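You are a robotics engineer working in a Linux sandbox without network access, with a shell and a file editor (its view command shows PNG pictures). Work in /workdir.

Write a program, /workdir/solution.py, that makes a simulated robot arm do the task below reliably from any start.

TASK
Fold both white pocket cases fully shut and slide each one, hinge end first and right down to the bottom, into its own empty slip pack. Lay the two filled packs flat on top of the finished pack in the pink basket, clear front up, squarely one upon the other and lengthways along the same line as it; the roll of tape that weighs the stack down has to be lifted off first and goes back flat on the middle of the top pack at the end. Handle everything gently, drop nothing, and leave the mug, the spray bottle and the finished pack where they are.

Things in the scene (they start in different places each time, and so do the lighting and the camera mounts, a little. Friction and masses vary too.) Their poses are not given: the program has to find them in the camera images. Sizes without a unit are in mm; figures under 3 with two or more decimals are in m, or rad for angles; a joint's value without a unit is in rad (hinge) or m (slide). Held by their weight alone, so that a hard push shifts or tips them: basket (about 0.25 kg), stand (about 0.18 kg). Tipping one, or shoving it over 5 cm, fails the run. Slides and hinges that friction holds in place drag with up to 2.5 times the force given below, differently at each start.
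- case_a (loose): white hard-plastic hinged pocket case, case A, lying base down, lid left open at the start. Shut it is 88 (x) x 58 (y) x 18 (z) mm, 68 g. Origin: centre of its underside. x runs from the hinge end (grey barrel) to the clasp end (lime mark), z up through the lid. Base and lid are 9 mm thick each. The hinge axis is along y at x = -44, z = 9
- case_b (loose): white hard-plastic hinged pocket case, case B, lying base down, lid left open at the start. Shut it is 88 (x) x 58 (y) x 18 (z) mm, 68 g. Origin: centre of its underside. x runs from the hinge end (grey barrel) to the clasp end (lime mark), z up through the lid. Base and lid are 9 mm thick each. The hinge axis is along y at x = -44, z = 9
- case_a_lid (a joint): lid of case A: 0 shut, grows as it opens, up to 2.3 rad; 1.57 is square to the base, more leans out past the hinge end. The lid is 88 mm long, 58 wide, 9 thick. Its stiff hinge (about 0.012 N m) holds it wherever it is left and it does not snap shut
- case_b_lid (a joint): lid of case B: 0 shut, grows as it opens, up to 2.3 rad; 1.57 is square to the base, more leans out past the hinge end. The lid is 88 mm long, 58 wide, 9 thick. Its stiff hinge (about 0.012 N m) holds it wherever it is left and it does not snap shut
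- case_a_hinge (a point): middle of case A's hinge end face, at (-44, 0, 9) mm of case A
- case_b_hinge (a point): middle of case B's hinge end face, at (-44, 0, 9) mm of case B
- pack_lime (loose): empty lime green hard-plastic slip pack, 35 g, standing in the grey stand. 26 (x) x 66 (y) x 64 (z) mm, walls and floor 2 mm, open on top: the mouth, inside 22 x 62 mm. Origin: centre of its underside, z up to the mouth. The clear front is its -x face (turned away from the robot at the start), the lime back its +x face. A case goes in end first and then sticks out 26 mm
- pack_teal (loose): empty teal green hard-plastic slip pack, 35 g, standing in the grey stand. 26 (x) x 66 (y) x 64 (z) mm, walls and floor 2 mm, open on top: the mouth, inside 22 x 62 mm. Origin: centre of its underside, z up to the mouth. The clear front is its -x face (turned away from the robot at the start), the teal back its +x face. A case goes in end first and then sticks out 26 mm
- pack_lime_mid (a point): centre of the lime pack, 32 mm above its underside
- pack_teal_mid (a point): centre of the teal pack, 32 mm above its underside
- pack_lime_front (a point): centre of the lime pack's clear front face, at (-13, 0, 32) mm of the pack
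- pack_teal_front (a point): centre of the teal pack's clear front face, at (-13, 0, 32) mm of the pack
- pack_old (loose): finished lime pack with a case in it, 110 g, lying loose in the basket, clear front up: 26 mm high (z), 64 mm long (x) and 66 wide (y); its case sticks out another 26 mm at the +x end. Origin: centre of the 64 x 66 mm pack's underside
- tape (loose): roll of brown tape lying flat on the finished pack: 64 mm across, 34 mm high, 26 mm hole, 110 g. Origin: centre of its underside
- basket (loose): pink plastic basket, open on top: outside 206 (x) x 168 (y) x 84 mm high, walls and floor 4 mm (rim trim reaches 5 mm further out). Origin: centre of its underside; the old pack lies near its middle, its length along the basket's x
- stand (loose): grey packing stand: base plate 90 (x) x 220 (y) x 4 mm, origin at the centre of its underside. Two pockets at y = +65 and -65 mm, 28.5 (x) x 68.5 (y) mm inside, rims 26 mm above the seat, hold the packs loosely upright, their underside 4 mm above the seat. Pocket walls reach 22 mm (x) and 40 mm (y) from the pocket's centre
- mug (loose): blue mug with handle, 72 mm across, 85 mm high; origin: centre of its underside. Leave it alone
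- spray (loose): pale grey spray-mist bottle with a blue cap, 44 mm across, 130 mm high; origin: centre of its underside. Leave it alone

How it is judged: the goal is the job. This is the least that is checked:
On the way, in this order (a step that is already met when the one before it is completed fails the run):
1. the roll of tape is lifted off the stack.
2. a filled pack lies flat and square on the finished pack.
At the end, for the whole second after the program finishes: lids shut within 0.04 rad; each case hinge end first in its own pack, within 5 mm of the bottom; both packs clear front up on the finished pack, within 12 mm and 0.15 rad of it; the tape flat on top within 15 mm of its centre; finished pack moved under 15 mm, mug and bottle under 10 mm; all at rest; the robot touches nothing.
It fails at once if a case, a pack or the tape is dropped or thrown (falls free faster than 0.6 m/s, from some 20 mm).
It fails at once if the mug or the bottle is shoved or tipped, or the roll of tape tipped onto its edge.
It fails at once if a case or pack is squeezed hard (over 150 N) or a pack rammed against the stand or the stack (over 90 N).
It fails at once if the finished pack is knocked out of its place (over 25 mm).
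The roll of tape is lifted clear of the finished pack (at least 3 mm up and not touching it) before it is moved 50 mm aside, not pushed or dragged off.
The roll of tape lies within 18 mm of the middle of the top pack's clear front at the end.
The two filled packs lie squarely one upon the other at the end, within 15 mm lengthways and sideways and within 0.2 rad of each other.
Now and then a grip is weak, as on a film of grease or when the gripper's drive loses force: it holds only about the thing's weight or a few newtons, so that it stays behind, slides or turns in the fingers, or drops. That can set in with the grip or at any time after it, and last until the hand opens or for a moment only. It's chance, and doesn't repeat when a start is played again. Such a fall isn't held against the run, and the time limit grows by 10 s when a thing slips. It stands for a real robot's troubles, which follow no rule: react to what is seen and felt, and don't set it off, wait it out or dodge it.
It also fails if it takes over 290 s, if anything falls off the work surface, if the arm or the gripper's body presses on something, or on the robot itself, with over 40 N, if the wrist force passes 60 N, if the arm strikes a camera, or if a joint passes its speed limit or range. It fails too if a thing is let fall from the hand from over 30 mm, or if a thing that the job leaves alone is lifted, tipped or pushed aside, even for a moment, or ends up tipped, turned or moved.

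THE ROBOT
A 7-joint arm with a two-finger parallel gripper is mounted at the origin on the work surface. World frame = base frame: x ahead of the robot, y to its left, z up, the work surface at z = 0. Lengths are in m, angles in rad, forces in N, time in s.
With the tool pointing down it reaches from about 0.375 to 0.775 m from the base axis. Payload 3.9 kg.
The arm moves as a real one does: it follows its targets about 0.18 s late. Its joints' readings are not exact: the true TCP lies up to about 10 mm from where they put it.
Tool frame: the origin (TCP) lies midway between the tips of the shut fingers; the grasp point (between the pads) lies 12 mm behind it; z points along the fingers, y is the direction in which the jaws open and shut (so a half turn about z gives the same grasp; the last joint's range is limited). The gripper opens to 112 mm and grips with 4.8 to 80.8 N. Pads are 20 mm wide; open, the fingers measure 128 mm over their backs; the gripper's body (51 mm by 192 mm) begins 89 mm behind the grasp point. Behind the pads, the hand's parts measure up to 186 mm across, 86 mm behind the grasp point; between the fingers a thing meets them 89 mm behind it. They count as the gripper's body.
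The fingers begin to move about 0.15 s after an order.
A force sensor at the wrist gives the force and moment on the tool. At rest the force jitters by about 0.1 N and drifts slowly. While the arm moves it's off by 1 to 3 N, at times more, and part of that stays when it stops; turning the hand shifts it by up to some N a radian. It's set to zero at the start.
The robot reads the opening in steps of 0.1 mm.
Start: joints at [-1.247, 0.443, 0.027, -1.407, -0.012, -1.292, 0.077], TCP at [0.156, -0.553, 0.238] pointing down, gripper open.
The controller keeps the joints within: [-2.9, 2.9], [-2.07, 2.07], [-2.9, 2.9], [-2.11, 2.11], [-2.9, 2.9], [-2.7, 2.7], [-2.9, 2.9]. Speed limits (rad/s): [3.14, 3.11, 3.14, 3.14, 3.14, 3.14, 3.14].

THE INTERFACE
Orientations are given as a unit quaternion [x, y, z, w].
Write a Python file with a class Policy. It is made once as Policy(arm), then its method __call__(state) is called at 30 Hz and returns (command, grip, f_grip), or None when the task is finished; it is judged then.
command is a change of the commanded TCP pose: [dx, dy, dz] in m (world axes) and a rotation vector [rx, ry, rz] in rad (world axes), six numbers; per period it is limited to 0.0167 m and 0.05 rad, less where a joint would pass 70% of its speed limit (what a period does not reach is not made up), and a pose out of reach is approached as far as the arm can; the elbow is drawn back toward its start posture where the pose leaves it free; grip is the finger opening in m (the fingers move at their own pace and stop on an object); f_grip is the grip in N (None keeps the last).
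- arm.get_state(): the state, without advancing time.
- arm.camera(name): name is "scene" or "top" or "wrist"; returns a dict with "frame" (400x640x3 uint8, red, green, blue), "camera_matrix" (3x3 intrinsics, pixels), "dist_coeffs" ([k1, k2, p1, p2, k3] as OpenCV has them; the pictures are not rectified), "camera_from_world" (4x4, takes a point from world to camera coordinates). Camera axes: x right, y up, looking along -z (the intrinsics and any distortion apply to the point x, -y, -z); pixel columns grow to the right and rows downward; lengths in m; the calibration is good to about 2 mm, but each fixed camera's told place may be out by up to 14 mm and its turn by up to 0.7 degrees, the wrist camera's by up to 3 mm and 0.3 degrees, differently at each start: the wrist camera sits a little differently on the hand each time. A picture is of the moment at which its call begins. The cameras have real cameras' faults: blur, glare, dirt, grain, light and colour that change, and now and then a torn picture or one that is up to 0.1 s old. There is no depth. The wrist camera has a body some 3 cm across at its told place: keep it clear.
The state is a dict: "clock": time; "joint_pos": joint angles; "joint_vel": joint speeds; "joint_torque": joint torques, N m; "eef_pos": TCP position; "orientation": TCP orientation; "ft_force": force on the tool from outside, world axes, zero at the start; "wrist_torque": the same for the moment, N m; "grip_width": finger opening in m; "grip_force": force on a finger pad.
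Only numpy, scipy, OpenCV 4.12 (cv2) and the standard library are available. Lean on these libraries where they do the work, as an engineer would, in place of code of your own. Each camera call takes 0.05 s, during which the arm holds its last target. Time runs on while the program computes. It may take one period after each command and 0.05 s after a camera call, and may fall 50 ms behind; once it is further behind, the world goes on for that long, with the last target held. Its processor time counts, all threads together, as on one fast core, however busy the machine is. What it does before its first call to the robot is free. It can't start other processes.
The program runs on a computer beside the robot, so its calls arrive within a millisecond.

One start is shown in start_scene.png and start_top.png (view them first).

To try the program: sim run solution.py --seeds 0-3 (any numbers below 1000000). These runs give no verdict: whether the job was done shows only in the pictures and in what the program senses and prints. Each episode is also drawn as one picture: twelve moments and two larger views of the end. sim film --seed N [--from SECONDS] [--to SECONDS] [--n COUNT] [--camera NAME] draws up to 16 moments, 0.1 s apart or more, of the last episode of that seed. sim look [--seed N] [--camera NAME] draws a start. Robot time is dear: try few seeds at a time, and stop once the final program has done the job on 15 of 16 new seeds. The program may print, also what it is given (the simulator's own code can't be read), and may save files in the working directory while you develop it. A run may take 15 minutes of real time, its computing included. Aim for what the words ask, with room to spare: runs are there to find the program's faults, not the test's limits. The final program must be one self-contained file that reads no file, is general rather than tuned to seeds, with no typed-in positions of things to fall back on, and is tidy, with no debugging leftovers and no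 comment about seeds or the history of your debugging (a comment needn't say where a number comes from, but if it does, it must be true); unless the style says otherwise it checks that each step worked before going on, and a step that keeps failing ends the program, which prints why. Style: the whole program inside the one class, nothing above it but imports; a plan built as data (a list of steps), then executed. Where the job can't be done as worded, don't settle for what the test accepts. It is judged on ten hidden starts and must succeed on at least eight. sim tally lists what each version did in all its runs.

View /workdir/start_scene.png

View /workdir/start_top.png

```bash
cd /workdir; ls -la; sim --help; sim run --help; sim look --help; sim film --help; nproc; python3 -c "import numpy, scipy, cv2; print(numpy.__version__, scipy.__version__, cv2.__version__)"; pip list 2>/dev/null
```

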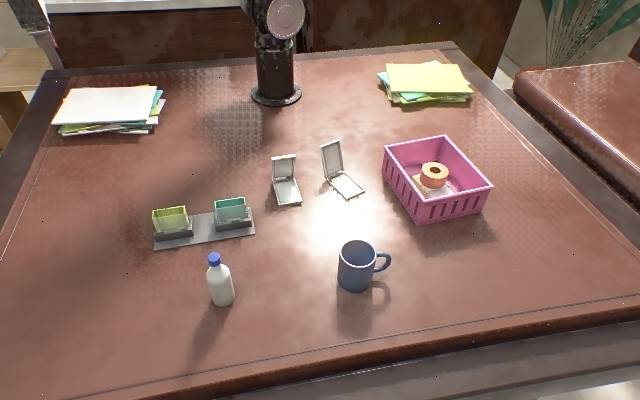

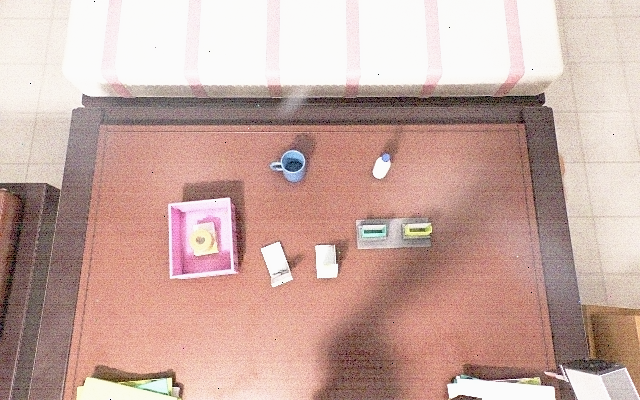

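```text
total 832
drwxr-xr-x  3 agent agent   4096 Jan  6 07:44 .
drwxr-xr-x 23 root  root    4096 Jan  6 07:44 ..
drwxr-xr-x  2 agent agent   4096 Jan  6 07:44 pics
-rw-r--r--  1 agent agent 316796 Jan  1  1970 start_scene.png
-rw-r--r--  1 agent agent 517386 Jan  1  1970 start_top.png
usage: sim [-h] {run,look,film,tally} ...

positional arguments:
  {run,look,film,tally}

options:
  -h, --help            show this help message and exit
usage: sim run [-h] [--seeds SEEDS] [--film] program

positional arguments:
  program

options:
  -h, --help     show this help message and exit
  --seeds SEEDS
  --film
usage: sim look [-h] [--seed SEED] [--camera CAMERA]

options:
  -h, --help       show this help message and exit
  --seed SEED
  --camera CAMERA
usage: sim film [-h] [--seed SEED] [--from START] [--to STOP] [--n N]
                [--camera CAMERA]

options:
  -h, --help       show this help message and exit
  --seed SEED
  --from START
  --to STOP
  --n N
  --camera CAMERA
4
2.3.5 1.16.1 4.12.0
```

```bash
cd /workdir; for s in 0 1 2 3 4 5; do for c in scene top; do sim look --seed $s --camera $c; done; done; sim look --seed 0 --camera wrist; ls pics; sim tally
```

```text
picture: /workdir/pics/look_1.png
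picture: /workdir/pics/look_2.png
picture: /workdir/pics/look_3.png
picture: /workdir/pics/look_4.png
picture: /workdir/pics/look_5.png
picture: /workdir/pics/look_6.png
picture: /workdir/pics/look_7.png
picture: /workdir/pics/look_8.png
picture: /workdir/pics/look_9.png
picture: /workdir/pics/look_10.png
picture: /workdir/pics/look_11.png
picture: /workdir/pics/look_12.png
picture: /workdir/pics/look_13.png
look_1.png
look_10.png
look_11.png
look_12.png
look_13.png
look_2.png
look_3.png
look_4.png
look_5.png
look_6.png
look_7.png
look_8.png
look_9.png
no runs yet
```

```bash
cd /workdir; python3 -c "
import cv2,numpy as np
I=[cv2.imread(f'pics/look_{i}.png') for i in range(1,13)]
print(I[0].shape)
cv2.imwrite('m1.png',np.vstack([np.hstack(I[i:i+2]) for i in (0,2,4)]))
cv2.imwrite('m2.png',np.vstack([np.hstack(I[i:i+2]) for i in (6,8,10)]))
"
```

View /workdir/m1.png

View /workdir/m2.png

View /workdir/pics/look_13.png

```text
(400, 640, 3)
```

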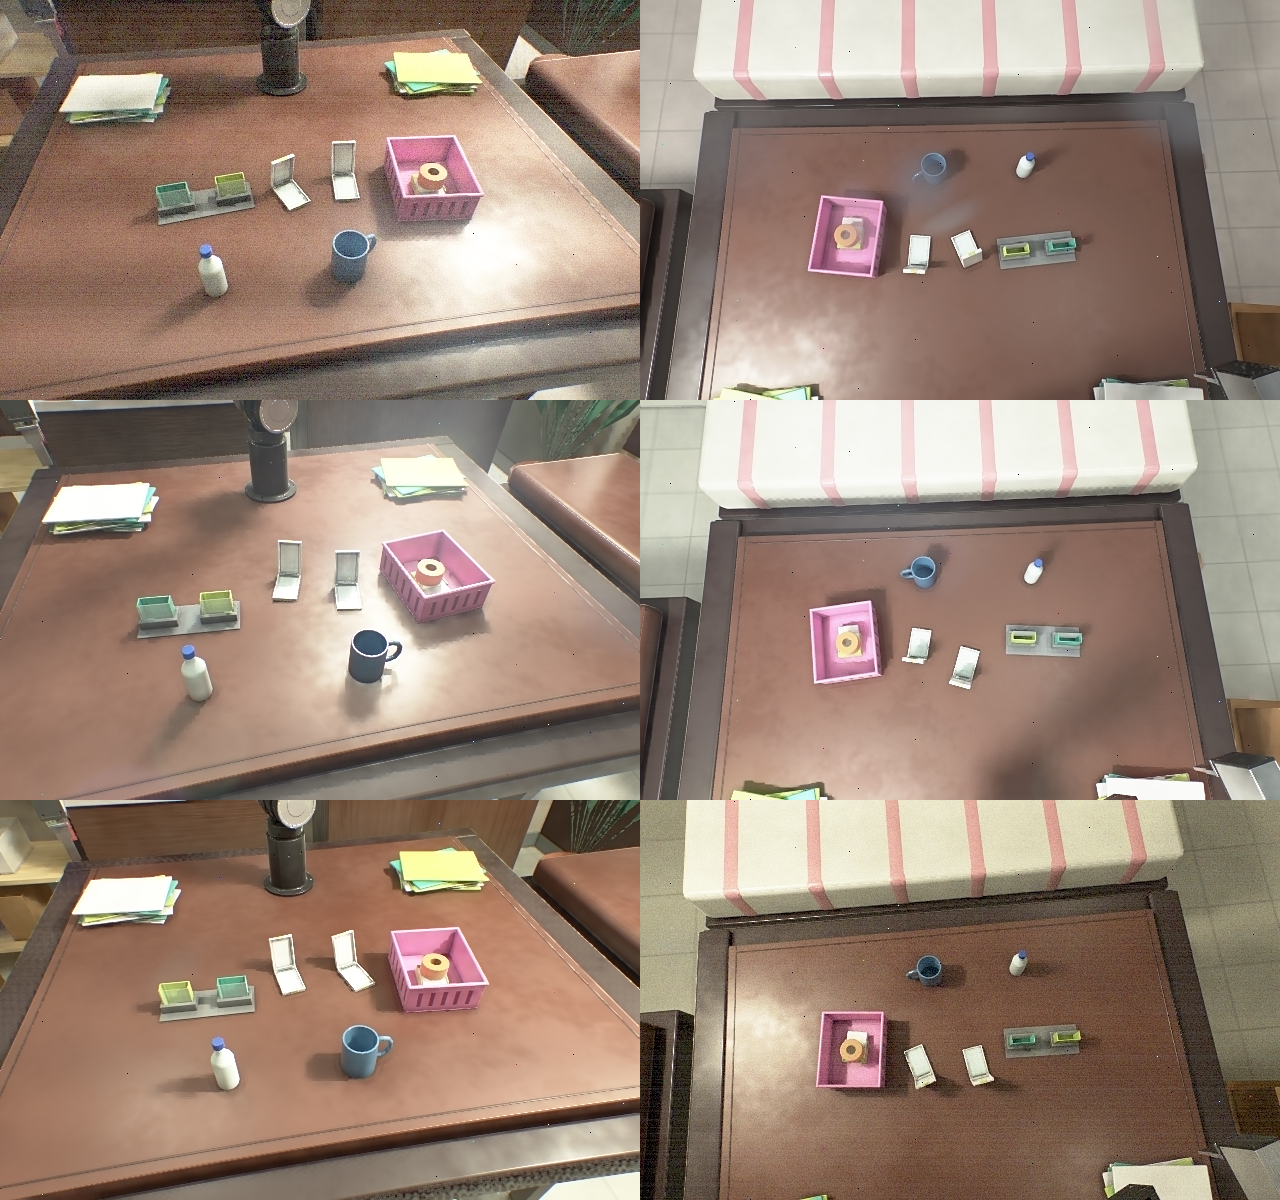

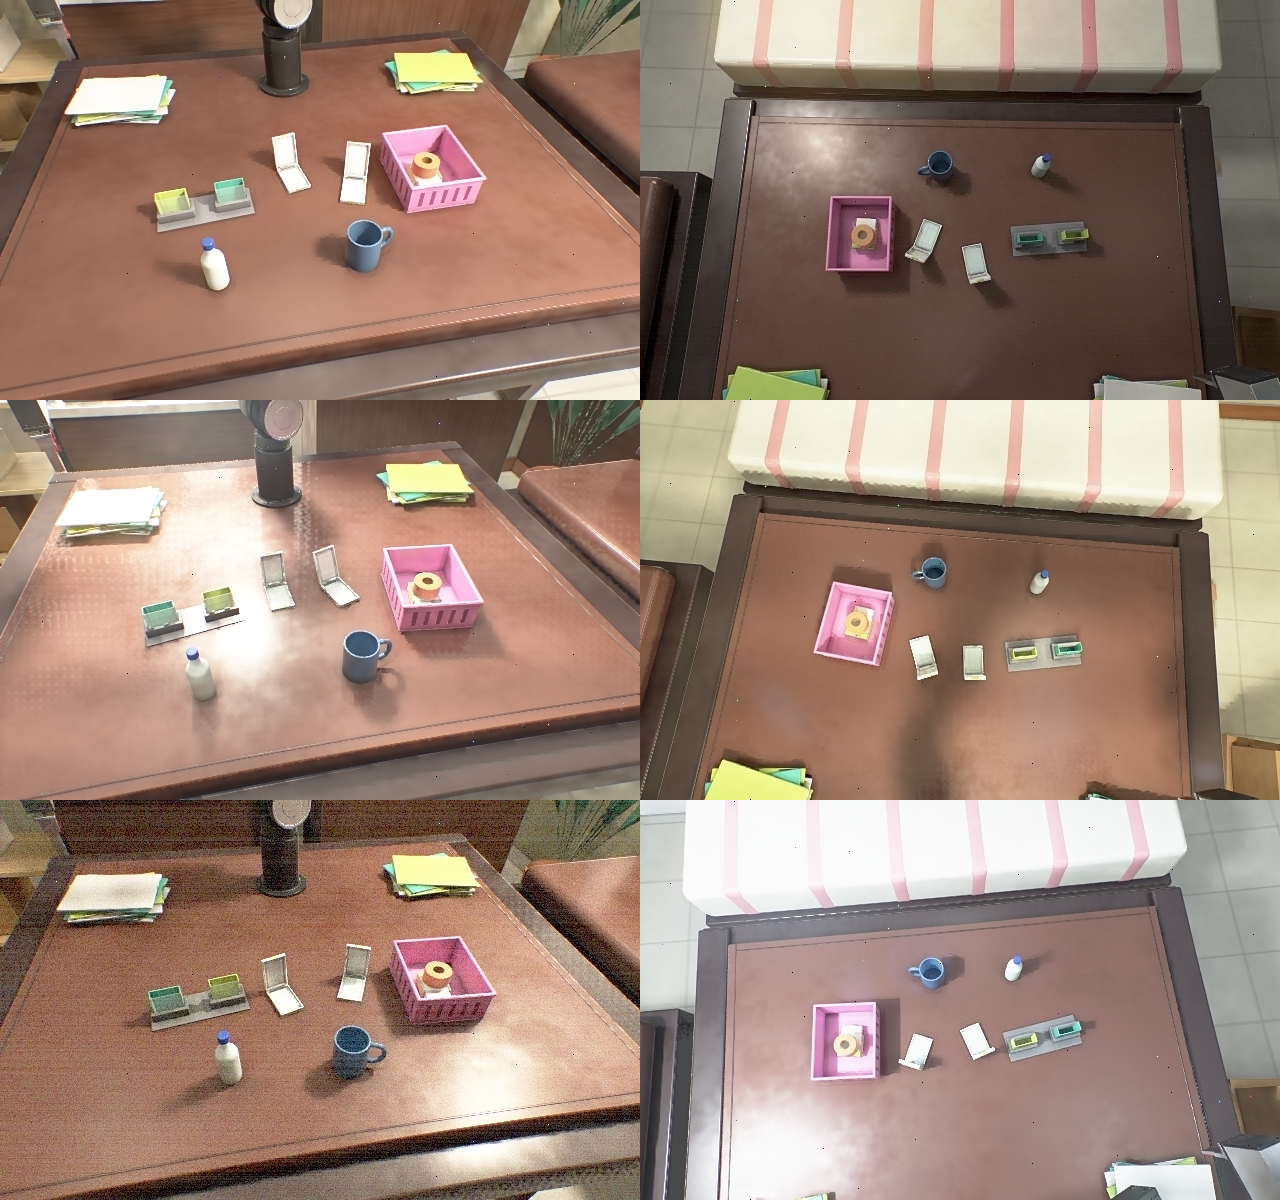

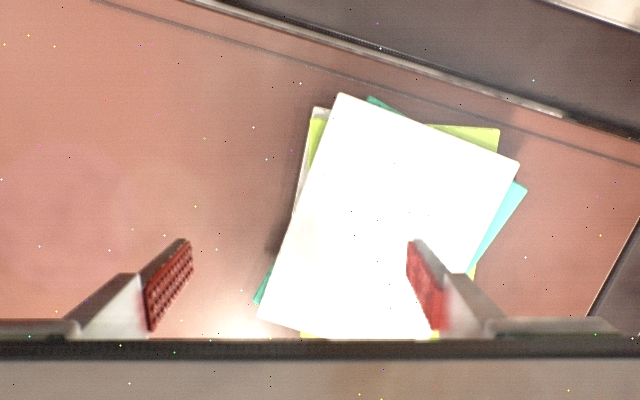

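```bash
mkdir -p /workdir/dev /workdir/data; cd /workdir; cat > dev/probe1.py <<'EOF'
import numpy as np, cv2, pickle, time
from scipy.spatial.transform import Rotation as R
class Policy:
    def __init__(s, arm):
        s.arm=arm; s.g=s.run(); s.log=[]; s.shots=[]; s.grip=0.112; s.p=None
    def __call__(s, st):
        s.st=st
        if s.p is None:
            s.p=np.array(st['eef_pos']); s.r=R.from_quat(st['orientation']); print(st)
        s.log.append((dict(st), s.p.copy(), s.r.as_quat()))
        try: c=next(s.g)
        except StopIteration:
            pickle.dump((s.log,s.shots),open('/workdir/data/probe1_%d.pkl'%int(time.time()),'wb')); return None
        return c, s.grip, 20
    def move(s,p,r,T=None):
        p=np.array(p,float); p0=s.p.copy(); r0=s.r; rv=(r*r0.inv()).as_rotvec()
        T=max(np.linalg.norm(p-p0)/0.2,np.linalg.norm(rv)/0.6,0.4); n=int(T*30)
        for i in range(1,n+1):
            u=i/n; u=u*u*(3-2*u)
            pn=p0+(p-p0)*u; rn=R.from_rotvec(rv*u)*r0
            c=np.r_[pn-s.p,(rn*s.r.inv()).as_rotvec()]; s.p=pn; s.r=rn
            yield c
        for i in range(18): yield np.zeros(6)
        print('at',np.round(s.st['eef_pos']-s.p,4),np.round((R.from_quat(s.st['orientation'])*s.r.inv()).as_rotvec(),4),np.round(s.st['joint_pos'],2),np.round(s.st['ft_force'],2))
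    def shot(s,n):
        st=s.arm.get_state(); c=s.arm.camera(n); s.shots.append((n,c,dict(st)))
    def run(s):
        np.set_printoptions(suppress=True,precision=4,linewidth=150)
        for n in ('scene','top','wrist'):
            s.shot(n); c=s.shots[-1][1]; print(n,c['camera_matrix'],c['dist_coeffs'],np.linalg.inv(c['camera_from_world']),sep='\n')
        T=np.eye(4); T[:3,:3]=s.r.as_matrix(); T[:3,3]=s.p; print(T); print(np.linalg.inv(T)@np.linalg.inv(c['camera_from_world']))
        yaw=np.arctan2(T[1,0],T[0,0]); print('yaw',yaw)
        base=R.from_euler('x',np.pi) if abs(yaw+1.3)<1 else R.from_euler('y',np.pi)
        for p in ([.5,-.25,.2],[.5,-.25,.12],[.47,-.05,.2],[.47,.1,.2],[.5,.28,.2]):
            yield from s.move(p,base); s.shot('wrist')
        s.grip=0.058
        yield from s.move([.5,0.03,.2],R.from_euler('y',np.radians(45))*base); s.shot('wrist'); s.shot('scene'); s.shot('top')
        s.grip=0.0
        yield from s.move([.5,-.25,.2],R.from_euler('y',np.radians(-45))*base); s.shot('wrist'); s.shot('scene'); s.shot('top')
        yield from s.move([.5,-.2,.25],R.from_euler('zx',[.5,.3])*base); s.shot('wrist')
EOF
sim run dev/probe1.py --seeds 0
```

```text
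seed 0: ran (17.65 s)
  peaks (forces smoothed over 0.04 s; joint_speed as a share of its limit): {'wrist_N': 1.89, 'joint_speed': 0.6}
  printed:
    {'clock': 0.0, 'joint_pos': array([-1.24710374,  0.44352968,  0.02749223, -1.40801545, -0.01209955,
           -1.29159928,  0.07700717]), 'joint_vel': array([-7.84546893e-04, -3.42716124e-04, -7.86708367e-04, -9.31729061e-06,
            4.14240006e-04,  1.34139215e-03,  2.55981149e-04]), 'joint_torque': array([-3.15352807e-02, -3.31121576e+01, -1.50305818e+00,  1.76967139e+01,
           -7.28815437e-01, -4.31695660e-02,  2.86537161e-02]), 'eef_pos': array([ 0.15598854, -0.55306278,  0.23783127]), 'orientation': array([ 7.97314481e-01, -6.03563693e-01, -5.36771320e-04, -4.45901980e-04]), 'ft_force': array([0., 0., 0.]), 'wrist_torque': array([-0.00347808, -0.00224975, -0.00523159]), 'grip_force': 0.0, 'grip_width': 0.112064}
    scene
    [[404.4   0.  310.3]
     [  0.  404.4 203.7]
     [  0.    0.    1. ]]
    [0.0579 0.     0.     0.     0.    ]
    [[ 0.1705 -0.7091  0.6842  1.2318]
     [ 0.9853  0.116  -0.1253 -0.1191]
     [ 0.0095  0.6955  0.7185  0.717 ]
     [ 0.      0.      0.      1.    ]]
    top
    [[399.5   0.  318.1]
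     [  0.  399.5 218.2]
     [  0.    0.    1. ]]
    [0.0319 0.     0.     0.     0.    ]
    [[-0.0301  0.9751 -0.2198  0.3695]
     [-0.9995 -0.03    0.0038 -0.0155]
     [-0.0029  0.2198  0.9755  1.1707]
     [ 0.      0.      0.      1.    ]]
    wrist
    [[389.89   0.   322.25]
     [  0.   389.47 198.93]
     [  0.     0.     1.  ]]
    [-0.055   0.063  -0.001   0.0001 -0.0207]
    [[-0.9627  0.261   0.0711  0.1638]
     [-0.2705 -0.9289 -0.2529 -0.6347]
     [ 0.     -0.2627  0.9649  0.4298]
     [ 0.      0.      0.      1.    ]]
    [[ 0.2714 -0.9625 -0.0003  0.156 ]
     [-0.9625 -0.2714  0.0014 -0.5531]
     [-0.0014 -0.0001 -1.      0.2378]
     [ 0.      0.      0.      1.    ]]
    [[-0.0009  0.9652  0.2613  0.0805]
     [ 1.      0.0009  0.0002  0.0146]
     [-0.0001  0.2613 -0.9652 -0.1921]
     [ 0.      0.      0.      1.    ]]
    yaw -1.2959267368947844
    at [-0.     -0.0007  0.0007] [-0.001  -0.0012  0.0005] [-0.57  0.4   0.24 -1.57 -0.1  -1.18 -0.31] [-1.72 -0.87 -0.1 ]
    at [-0.0002 -0.0004  0.001 ] [-0.0004 -0.0011  0.0001] [-0.5   0.49  0.15 -1.66 -0.09 -1.   -0.32] [-1.76 -0.88  0.  ]
    at [-0.0019 -0.0003 -0.0002] [-0.      0.0011 -0.0017] [-0.11  0.25  0.1  -1.79 -0.03 -1.1   0.  ] [-1.91 -0.86 -0.15]
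    at [ 0.0004 -0.0013  0.0008] [-0.0022 -0.0022 -0.0009] [ 0.2   0.27  0.11 -1.76 -0.04 -1.11  0.32] [-1.87 -0.65  0.02]
    at [ 0.0007 -0.0011  0.001 ] [-0.0023 -0.0034 -0.0001] [ 0.48  0.44  0.14 -1.5  -0.07 -1.2   0.63] [-1.64 -0.78 -0.06]
    at [0.     0.0001 0.0013] [ 0.0001 -0.0026  0.0003] [ 0.    0.9   0.21 -0.94 -0.02 -2.08  0.19] [-1.25 -0.79  1.24]
    at [-0.0002 -0.0012  0.001 ] [-0.0015 -0.0015 -0.0007] [-0.74  0.2  -0.02 -2.09  1.18 -0.56 -1.71] [-1.43 -0.51 -0.96]
    at [0.0004 0.0013 0.0004] [ 0.0011 -0.0006  0.0024] [-0.53  0.46  0.08 -1.36  0.23 -1.46 -1.  ] [-2.   -1.81 -0.14]
seed 0 drawn, picture: /workdir/pics/film_1_0.png
1 run
```

```bash
cd /workdir; cat > dev/v1.py <<'EOF'
import pickle,glob,cv2,numpy as np
from scipy.spatial.transform import Rotation as R
np.set_printoptions(suppress=True,precision=4,linewidth=150)
log,shots=pickle.load(open(sorted(glob.glob('data/probe1*'))[-1],'rb'))
I=[c['frame'][...,::-1] for n,c,s in shots[3:]]
cv2.imwrite('m1.png',np.vstack([np.hstack(I[i:i+2]) for i in (0,2,4)]))
cv2.imwrite('m2.png',np.vstack([np.hstack(I[i:i+2]) for i in (6,8,10)]))
for n,c,s in shots:
    if n=='wrist':
        T=np.eye(4);T[:3,:3]=R.from_quat(s['orientation']).as_matrix();T[:3,3]=s['eef_pos']
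        M=np.linalg.inv(T)@np.linalg.inv(c['camera_from_world']);print(M[:3,3],R.from_matrix(M[:3,:3]).as_rotvec())
EOF
python3 dev/v1.py
```

View /workdir/m1.png

View /workdir/m2.png

View /workdir/pics/film_1_0.png

```text
[ 0.0805  0.0146 -0.1921] [2.0793 2.0813 0.2767]
[ 0.0805  0.0146 -0.1921] [2.0793 2.0813 0.2767]
[ 0.0805  0.0146 -0.1921] [2.0793 2.0813 0.2767]
[ 0.0805  0.0146 -0.1921] [2.0793 2.0813 0.2767]
[ 0.0805  0.0146 -0.1921] [2.0793 2.0813 0.2767]
[ 0.0805  0.0146 -0.1921] [2.0793 2.0813 0.2767]
[ 0.0805  0.0146 -0.1921] [2.0793 2.0813 0.2767]
[ 0.0806  0.0145 -0.1921] [2.0798 2.0808 0.2766]
[ 0.0802  0.0148 -0.1922] [2.0788 2.0819 0.2765]
```

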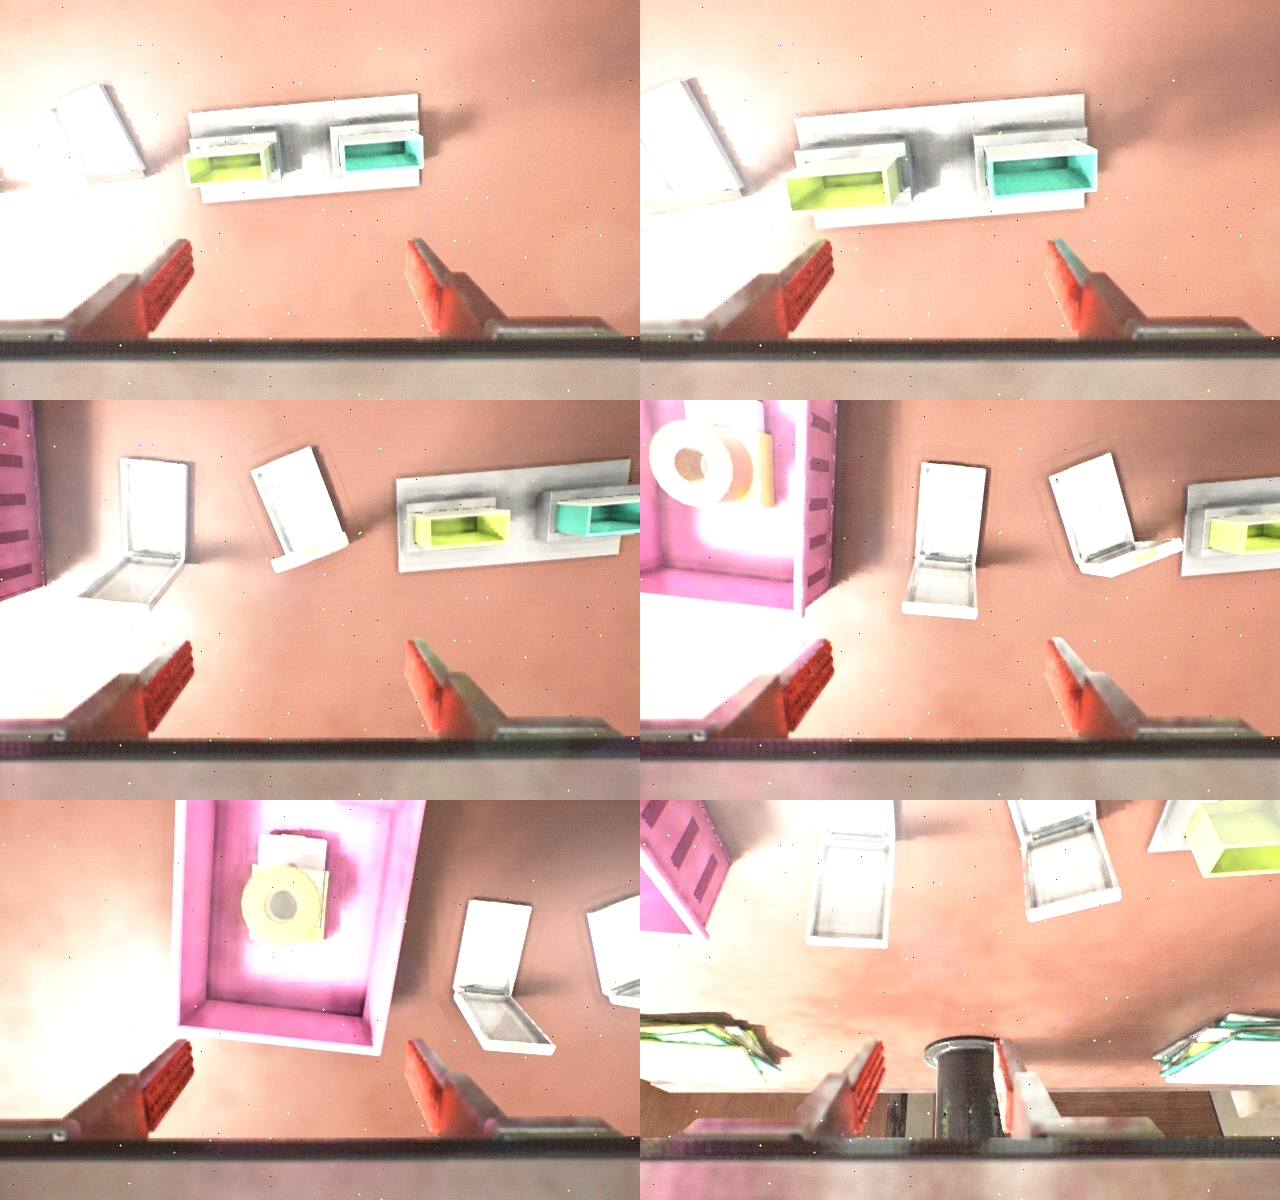

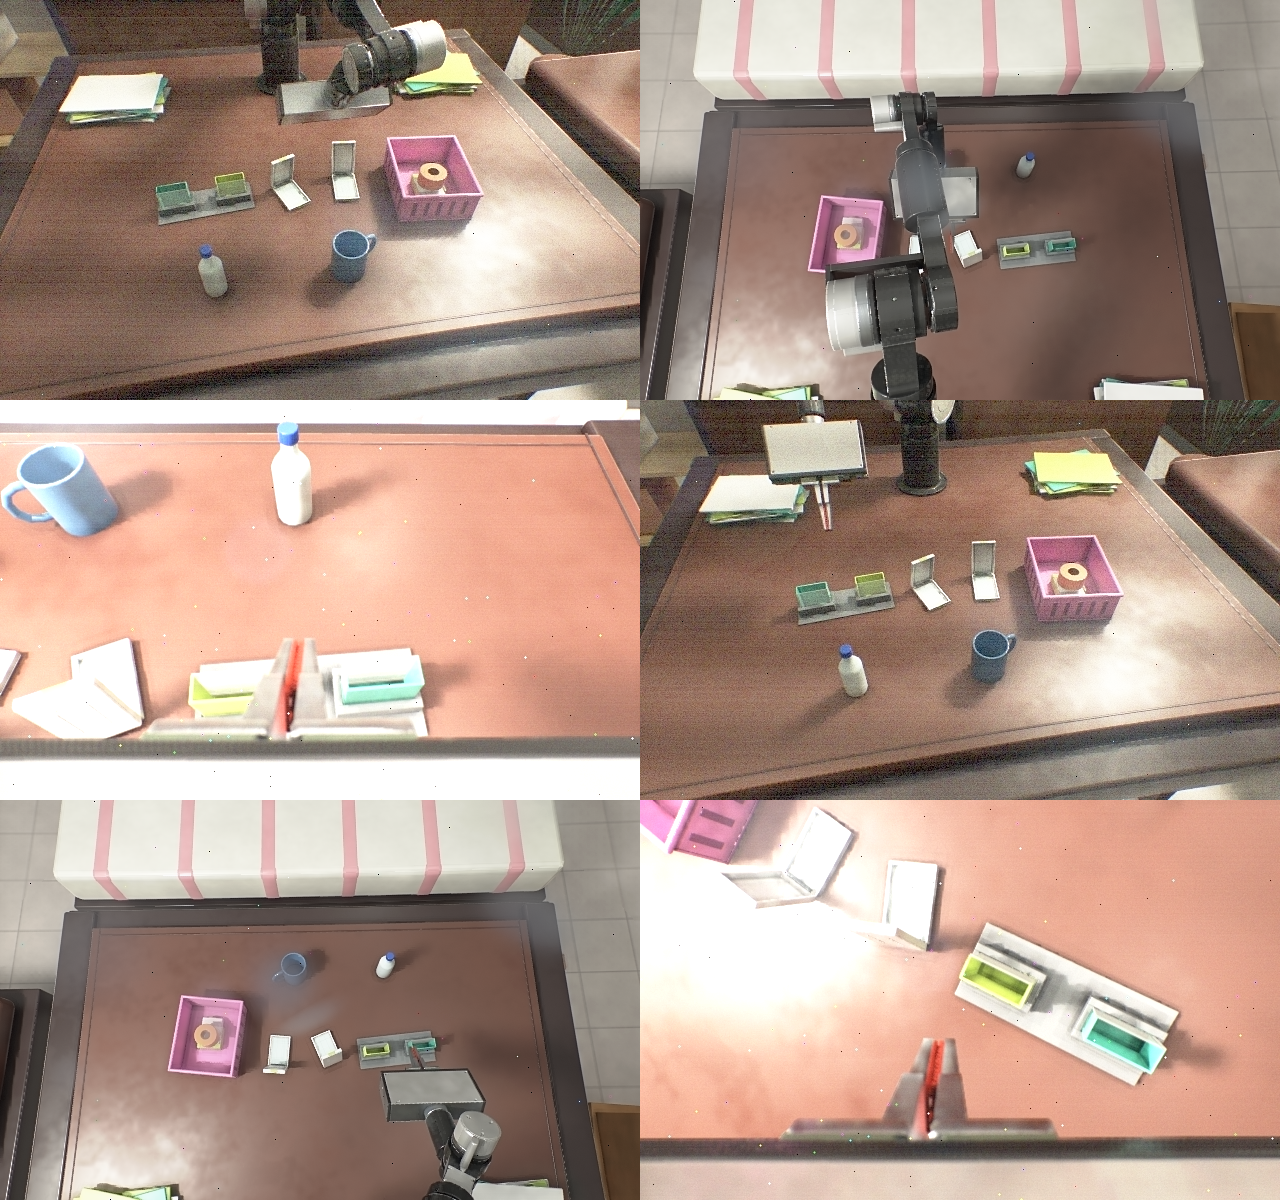

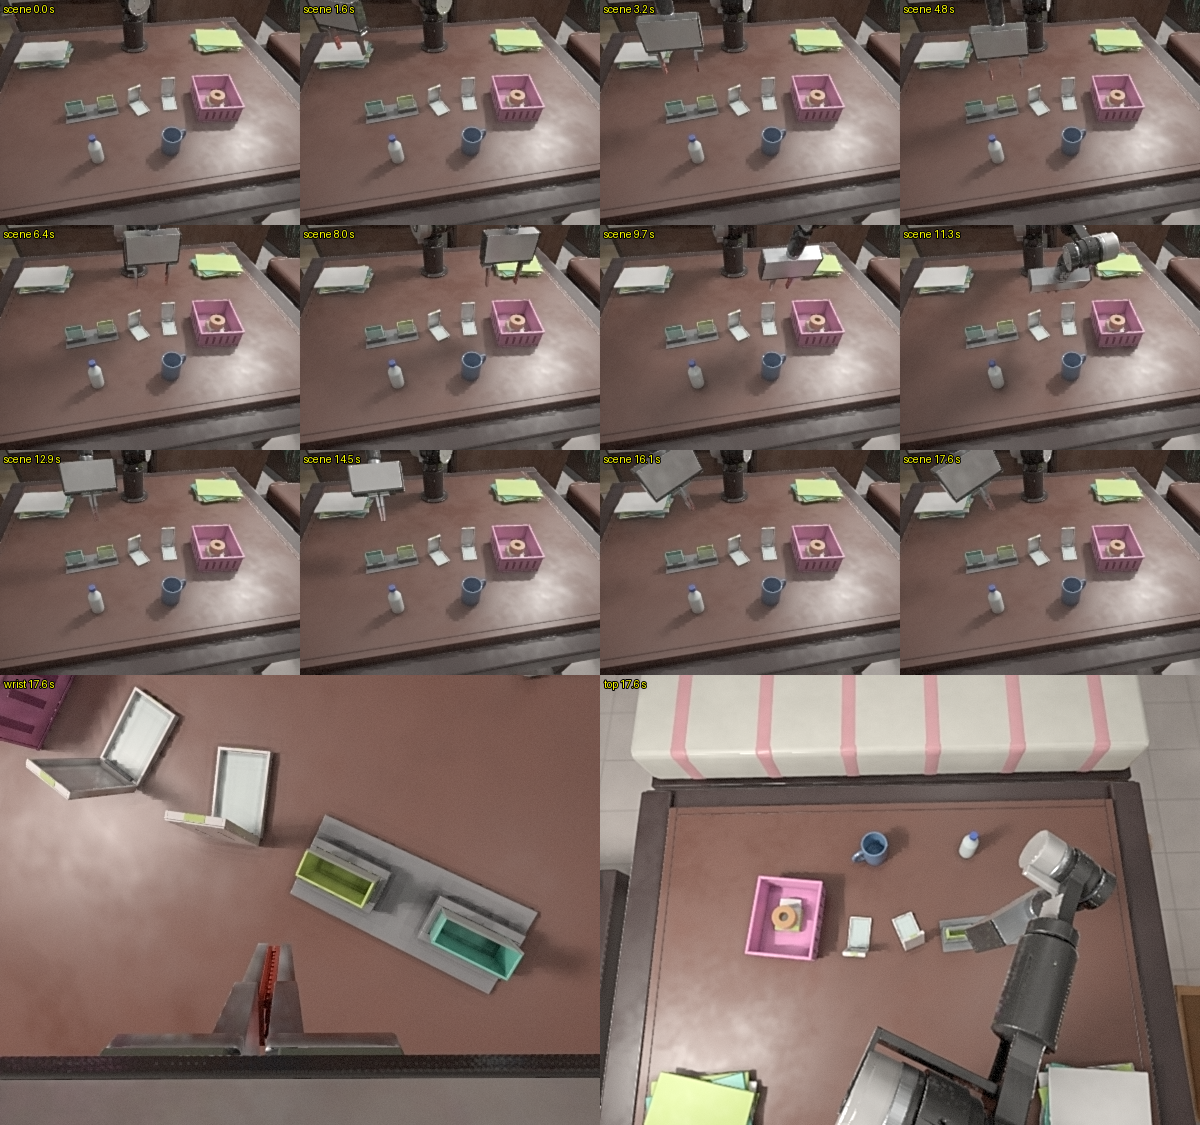

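```bash
cd /workdir; cat > dev/kin.py <<'EOF'
import pickle,glob,cv2,numpy as np
from scipy.spatial.transform import Rotation as R
from scipy.optimize import least_squares
np.set_printoptions(suppress=True,precision=4,linewidth=150)
log,shots=pickle.load(open(sorted(glob.glob('data/probe1*'))[-1],'rb'))
Q=np.array([l[0]['joint_pos'] for l in log])[::3];P=np.array([l[0]['eef_pos'] for l in log])[::3];O=R.from_quat([l[0]['orientation'] for l in log])[::3]
import itertools
def rot(q,sg):
    r=R.identity(len(q));out=[]
    for i in range(7):
        ax=np.array([0,0,1.]) if i%2==0 else np.array([0,1.,0])
        r=r*R.from_rotvec(np.outer(q[:,i]*sg[i],ax));out.append(r)
    return out
best=[]
for sg in itertools.product([1,-1],repeat=7):
    r=rot(Q,sg)[-1];d=r.inv()*O;e=(d*d[0].inv()).magnitude().max();best.append((e,sg,d[0].as_rotvec()))
best.sort(key=lambda a:a[0]);print(best[:4])
sg=best[0][1];rs=rot(Q,sg)
A=np.concatenate([np.tile(np.eye(3),(len(Q),1,1))]+[r.as_matrix() for r in rs],2)
for cols in (list(range(24)),[2,8,14,20],[2,8,14,20,6,12,18,7,13,19,4]):
    x=np.linalg.lstsq(A[:,:,cols].reshape(-1,len(cols)),P.ravel(),rcond=1e-4)[0];print(cols,x,np.abs(A[:,:,cols]@x-P).max())
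# tracking
T=np.array([l[0]['clock'] for l in log]);Pc=np.array([l[1] for l in log]);Pa=np.array([l[0]['eef_pos'] for l in log]);F=np.array([l[0]['ft_force'] for l in log])
for i in range(60,170,3):print(round(T[i],2),Pc[i],Pa[i],F[i],log[i][0]['wrist_torque'])
print([(round(l[0]['clock'],2),l[0]['grip_width']) for l in log[280:330:2]])
EOF
python3 dev/kin.py
```

```text
[(np.float64(8.481910071626697e-16), (1, 1, 1, -1, 1, -1, 1), array([-0.    , -0.    ,  3.1416])), (np.float64(0.5321818546511387), (1, 1, -1, -1, 1, -1, 1), array([0.0018, 0.0363, 3.0917])), (np.float64(0.9347676506075752), (1, -1, 1, -1, 1, -1, 1), array([-1.3465,  0.0658, -2.8375])), (np.float64(0.9697570817869217), (1, -1, -1, -1, 1, -1, 1), array([ 1.323 , -0.0648,  2.7881]))]
[0, 1, 2, 3, 4, 5, 6, 7, 8, 9, 10, 11, 12, 13, 14, 15, 16, 17, 18, 19, 20, 21, 22, 23] [-0.     -0.      0.1383  0.      0.0382  0.1383 -0.      0.0382  0.2328 -0.     -0.0344  0.2328 -0.     -0.0344  0.1934  0.     -0.0231  0.1935
  0.     -0.0231  0.1757  0.      0.      0.1757] 6.661338147750939e-16
[2, 8, 14, 20] [0.208  0.4933 0.3788 0.3181] 0.04321017775297206
[2, 8, 14, 20, 6, 12, 18, 7, 13, 19, 4] [ 0.2766  0.4656  0.3869  0.3514 -0.      0.      0.      0.0382 -0.0687 -0.0463  0.0382] 1.9984014443252818e-15
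2.15 [ 0.484  -0.2641  0.2018] [ 0.4605 -0.2821  0.208 ] [-2.2243  0.3031 -0.4509] [0.0301 0.0491 0.0203]
2.25 [ 0.4926 -0.2565  0.2008] [ 0.4753 -0.2712  0.2062] [-1.0643 -0.5519  0.7793] [0.     0.0278 0.0249]
2.35 [ 0.4981 -0.2517  0.2002] [ 0.4864 -0.2624  0.2038] [-1.3481 -0.4707 -0.4797] [0.0088 0.0345 0.0317]
2.45 [ 0.5  -0.25  0.2 ] [ 0.494  -0.2555  0.2019] [-1.713  -0.2282 -0.3557] [0.0056 0.0332 0.0174]
2.55 [ 0.5  -0.25  0.2 ] [ 0.4995 -0.25    0.2009] [-1.2781 -0.067  -0.1557] [ 0.0588 -0.0005  0.029 ]
2.65 [ 0.5  -0.25  0.2 ] [ 0.5007 -0.2496  0.2008] [-1.4409 -0.6437 -0.1228] [0.0115 0.0473 0.0264]
2.75 [ 0.5  -0.25  0.2 ] [ 0.5    -0.2512  0.2009] [-1.8955 -0.8802 -0.2911] [-0.0287  0.0533  0.0103]
2.85 [ 0.5  -0.25  0.2 ] [ 0.4999 -0.2511  0.2008] [-1.8971 -1.001  -0.0861] [-0.0142  0.061   0.0067]
2.95 [ 0.5  -0.25  0.2 ] [ 0.5    -0.2508  0.2008] [-1.7311 -0.7988 -0.0435] [-0.0237  0.0633  0.0087]
3.05 [ 0.5  -0.25  0.2 ] [ 0.5    -0.2507  0.2007] [-1.7165 -0.8739 -0.0986] [-0.0226  0.0533  0.019 ]
3.2 [ 0.5    -0.25    0.1875] [ 0.4998 -0.2505  0.2005] [-1.7103 -1.0619  0.2119] [-0.0292  0.0454  0.0185]
3.3 [ 0.5  -0.25  0.16] [ 0.5014 -0.2512  0.1967] [-1.3229 -1.3207  1.8754] [-0.0255  0.0357  0.0194]
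3.4 [ 0.5    -0.25    0.1325] [ 0.5027 -0.2516  0.1793] [-2.2861 -1.4446  1.5712] [-0.0242  0.0689  0.0333]
3.5 [ 0.5  -0.25  0.12] [ 0.5023 -0.2508  0.1542] [-1.1182 -0.484  -1.2636] [-0.0065  0.0532  0.0189]
3.6 [ 0.5  -0.25  0.12] [ 0.5012 -0.2501  0.1338] [-2.4043 -0.6339 -2.3878] [-0.0091  0.0615  0.0107]
3.7 [ 0.5  -0.25  0.12] [ 0.5007 -0.2503  0.1249] [-1.8646 -0.9579 -0.6353] [-0.0159  0.0561  0.0189]
3.8 [ 0.5  -0.25  0.12] [ 0.5007 -0.2511  0.1227] [-1.7366 -1.0562 -0.0044] [-0.0357  0.0635  0.0066]
3.9 [ 0.5  -0.25  0.12] [ 0.5007 -0.251   0.1222] [-1.7678 -0.9741 -0.1532] [-0.0246  0.064   0.0258]
4.0 [ 0.5  -0.25  0.12] [ 0.5004 -0.2507  0.1217] [-2.0859 -0.6341  0.004 ] [-0.0314  0.0695  0.0184]
4.1 [ 0.5  -0.25  0.12] [ 0.4998 -0.2504  0.121 ] [-1.761  -0.8769  0.0032] [-0.0164  0.0621  0.0087]
4.25 [ 0.4993 -0.2451  0.122 ] [ 0.499  -0.2499  0.1202] [-1.7048 -1.0823 -0.0283] [-0.0345  0.0379  0.0168]
4.35 [ 0.4972 -0.2315  0.1274] [ 0.4993 -0.248   0.1202] [-1.5495 -2.0273 -0.0847] [-0.0935  0.0233  0.0172]
4.45 [ 0.4942 -0.2114  0.1354] [ 0.4983 -0.2397  0.1209] [-1.3575 -1.4333 -1.4672] [-0.0961  0.0527  0.0222]
4.55 [ 0.4905 -0.1867  0.1453] [ 0.497  -0.2243  0.1274] [-0.9238 -0.7368 -1.2176] [-0.0757  0.0392  0.0135]
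4.65 [ 0.4864 -0.1594  0.1563] [ 0.4945 -0.2031  0.1371] [-1.1123 -1.4842 -0.4883] [-0.0595  0.0582  0.0025]
4.75 [ 0.4822 -0.1313  0.1675] [ 0.4912 -0.178   0.1477] [-2.2693 -2.1686  0.5102] [-0.043   0.0536  0.0191]
4.85 [ 0.4782 -0.1047  0.1781] [ 0.4875 -0.1509  0.1587] [-1.5211 -1.5954 -0.561 ] [-0.0174  0.0482  0.023 ]
4.95 [ 0.4747 -0.0812  0.1875] [ 0.4834 -0.1243  0.1698] [-1.3197 -0.5636  0.1161] [-0.0007  0.0564  0.0192]
5.05 [ 0.472  -0.0631  0.1948] [ 0.4792 -0.1002  0.1801] [-1.8965 -0.8651 -0.3153] [0.022  0.0826 0.005 ]
5.15 [ 0.4703 -0.0522  0.1991] [ 0.4757 -0.0798  0.1888] [-3.4773 -0.8332 -0.861 ] [0.0409 0.0763 0.0179]
5.25 [ 0.47 -0.05  0.2 ] [ 0.4732 -0.0644  0.1952] [-1.9005 -1.3415  0.6559] [0.0481 0.0729 0.013 ]
5.35 [ 0.47 -0.05  0.2 ] [ 0.4716 -0.0551  0.1986] [-1.8645 -0.323   0.7012] [0.0436 0.0902 0.0095]
5.45 [ 0.47 -0.05  0.2 ] [ 0.471  -0.0503  0.1994] [-1.9326 -0.6239  0.2398] [0.0249 0.0556 0.0113]
5.55 [ 0.47 -0.05  0.2 ] [ 0.4702 -0.049   0.1994] [-1.7127 -0.6053  0.2046] [0.0134 0.0476 0.0074]
5.65 [ 0.47 -0.05  0.2 ] [ 0.4691 -0.0499  0.1995] [-2.0279 -0.8897  0.0782] [-0.0015  0.059   0.0084]
5.75 [ 0.47 -0.05  0.2 ] [ 0.4683 -0.0503  0.1996] [-1.6267 -1.051   0.0176] [-0.014   0.048   0.0234]
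5.9 [ 0.47   -0.0491  0.2   ] [ 0.4689 -0.0504  0.2007] [-1.6855 -1.1786  0.2131] [-0.0153  0.0619  0.0183]
[(9.73, 0.057936), (9.8, 0.057936), (9.87, 0.057936), (9.93, 0.057936), (10.0, 0.057936), (10.07, 0.057936), (10.13, 0.057936), (10.2, 0.057936), (10.27, 0.057936), (10.33, 0.057936), (10.4, 0.057936), (10.47, 0.057936), (10.53, 0.057936), (10.6, 0.057936), (10.67, 0.057936), (10.88, 0.057936), (10.95, 0.057936), (11.02, 0.057528), (11.08, 0.052088), (11.15, 0.044472), (11.22, 0.036312), (11.28, 0.028016), (11.35, 0.01972), (11.42, 0.011288), (11.48, 0.003672)]
```

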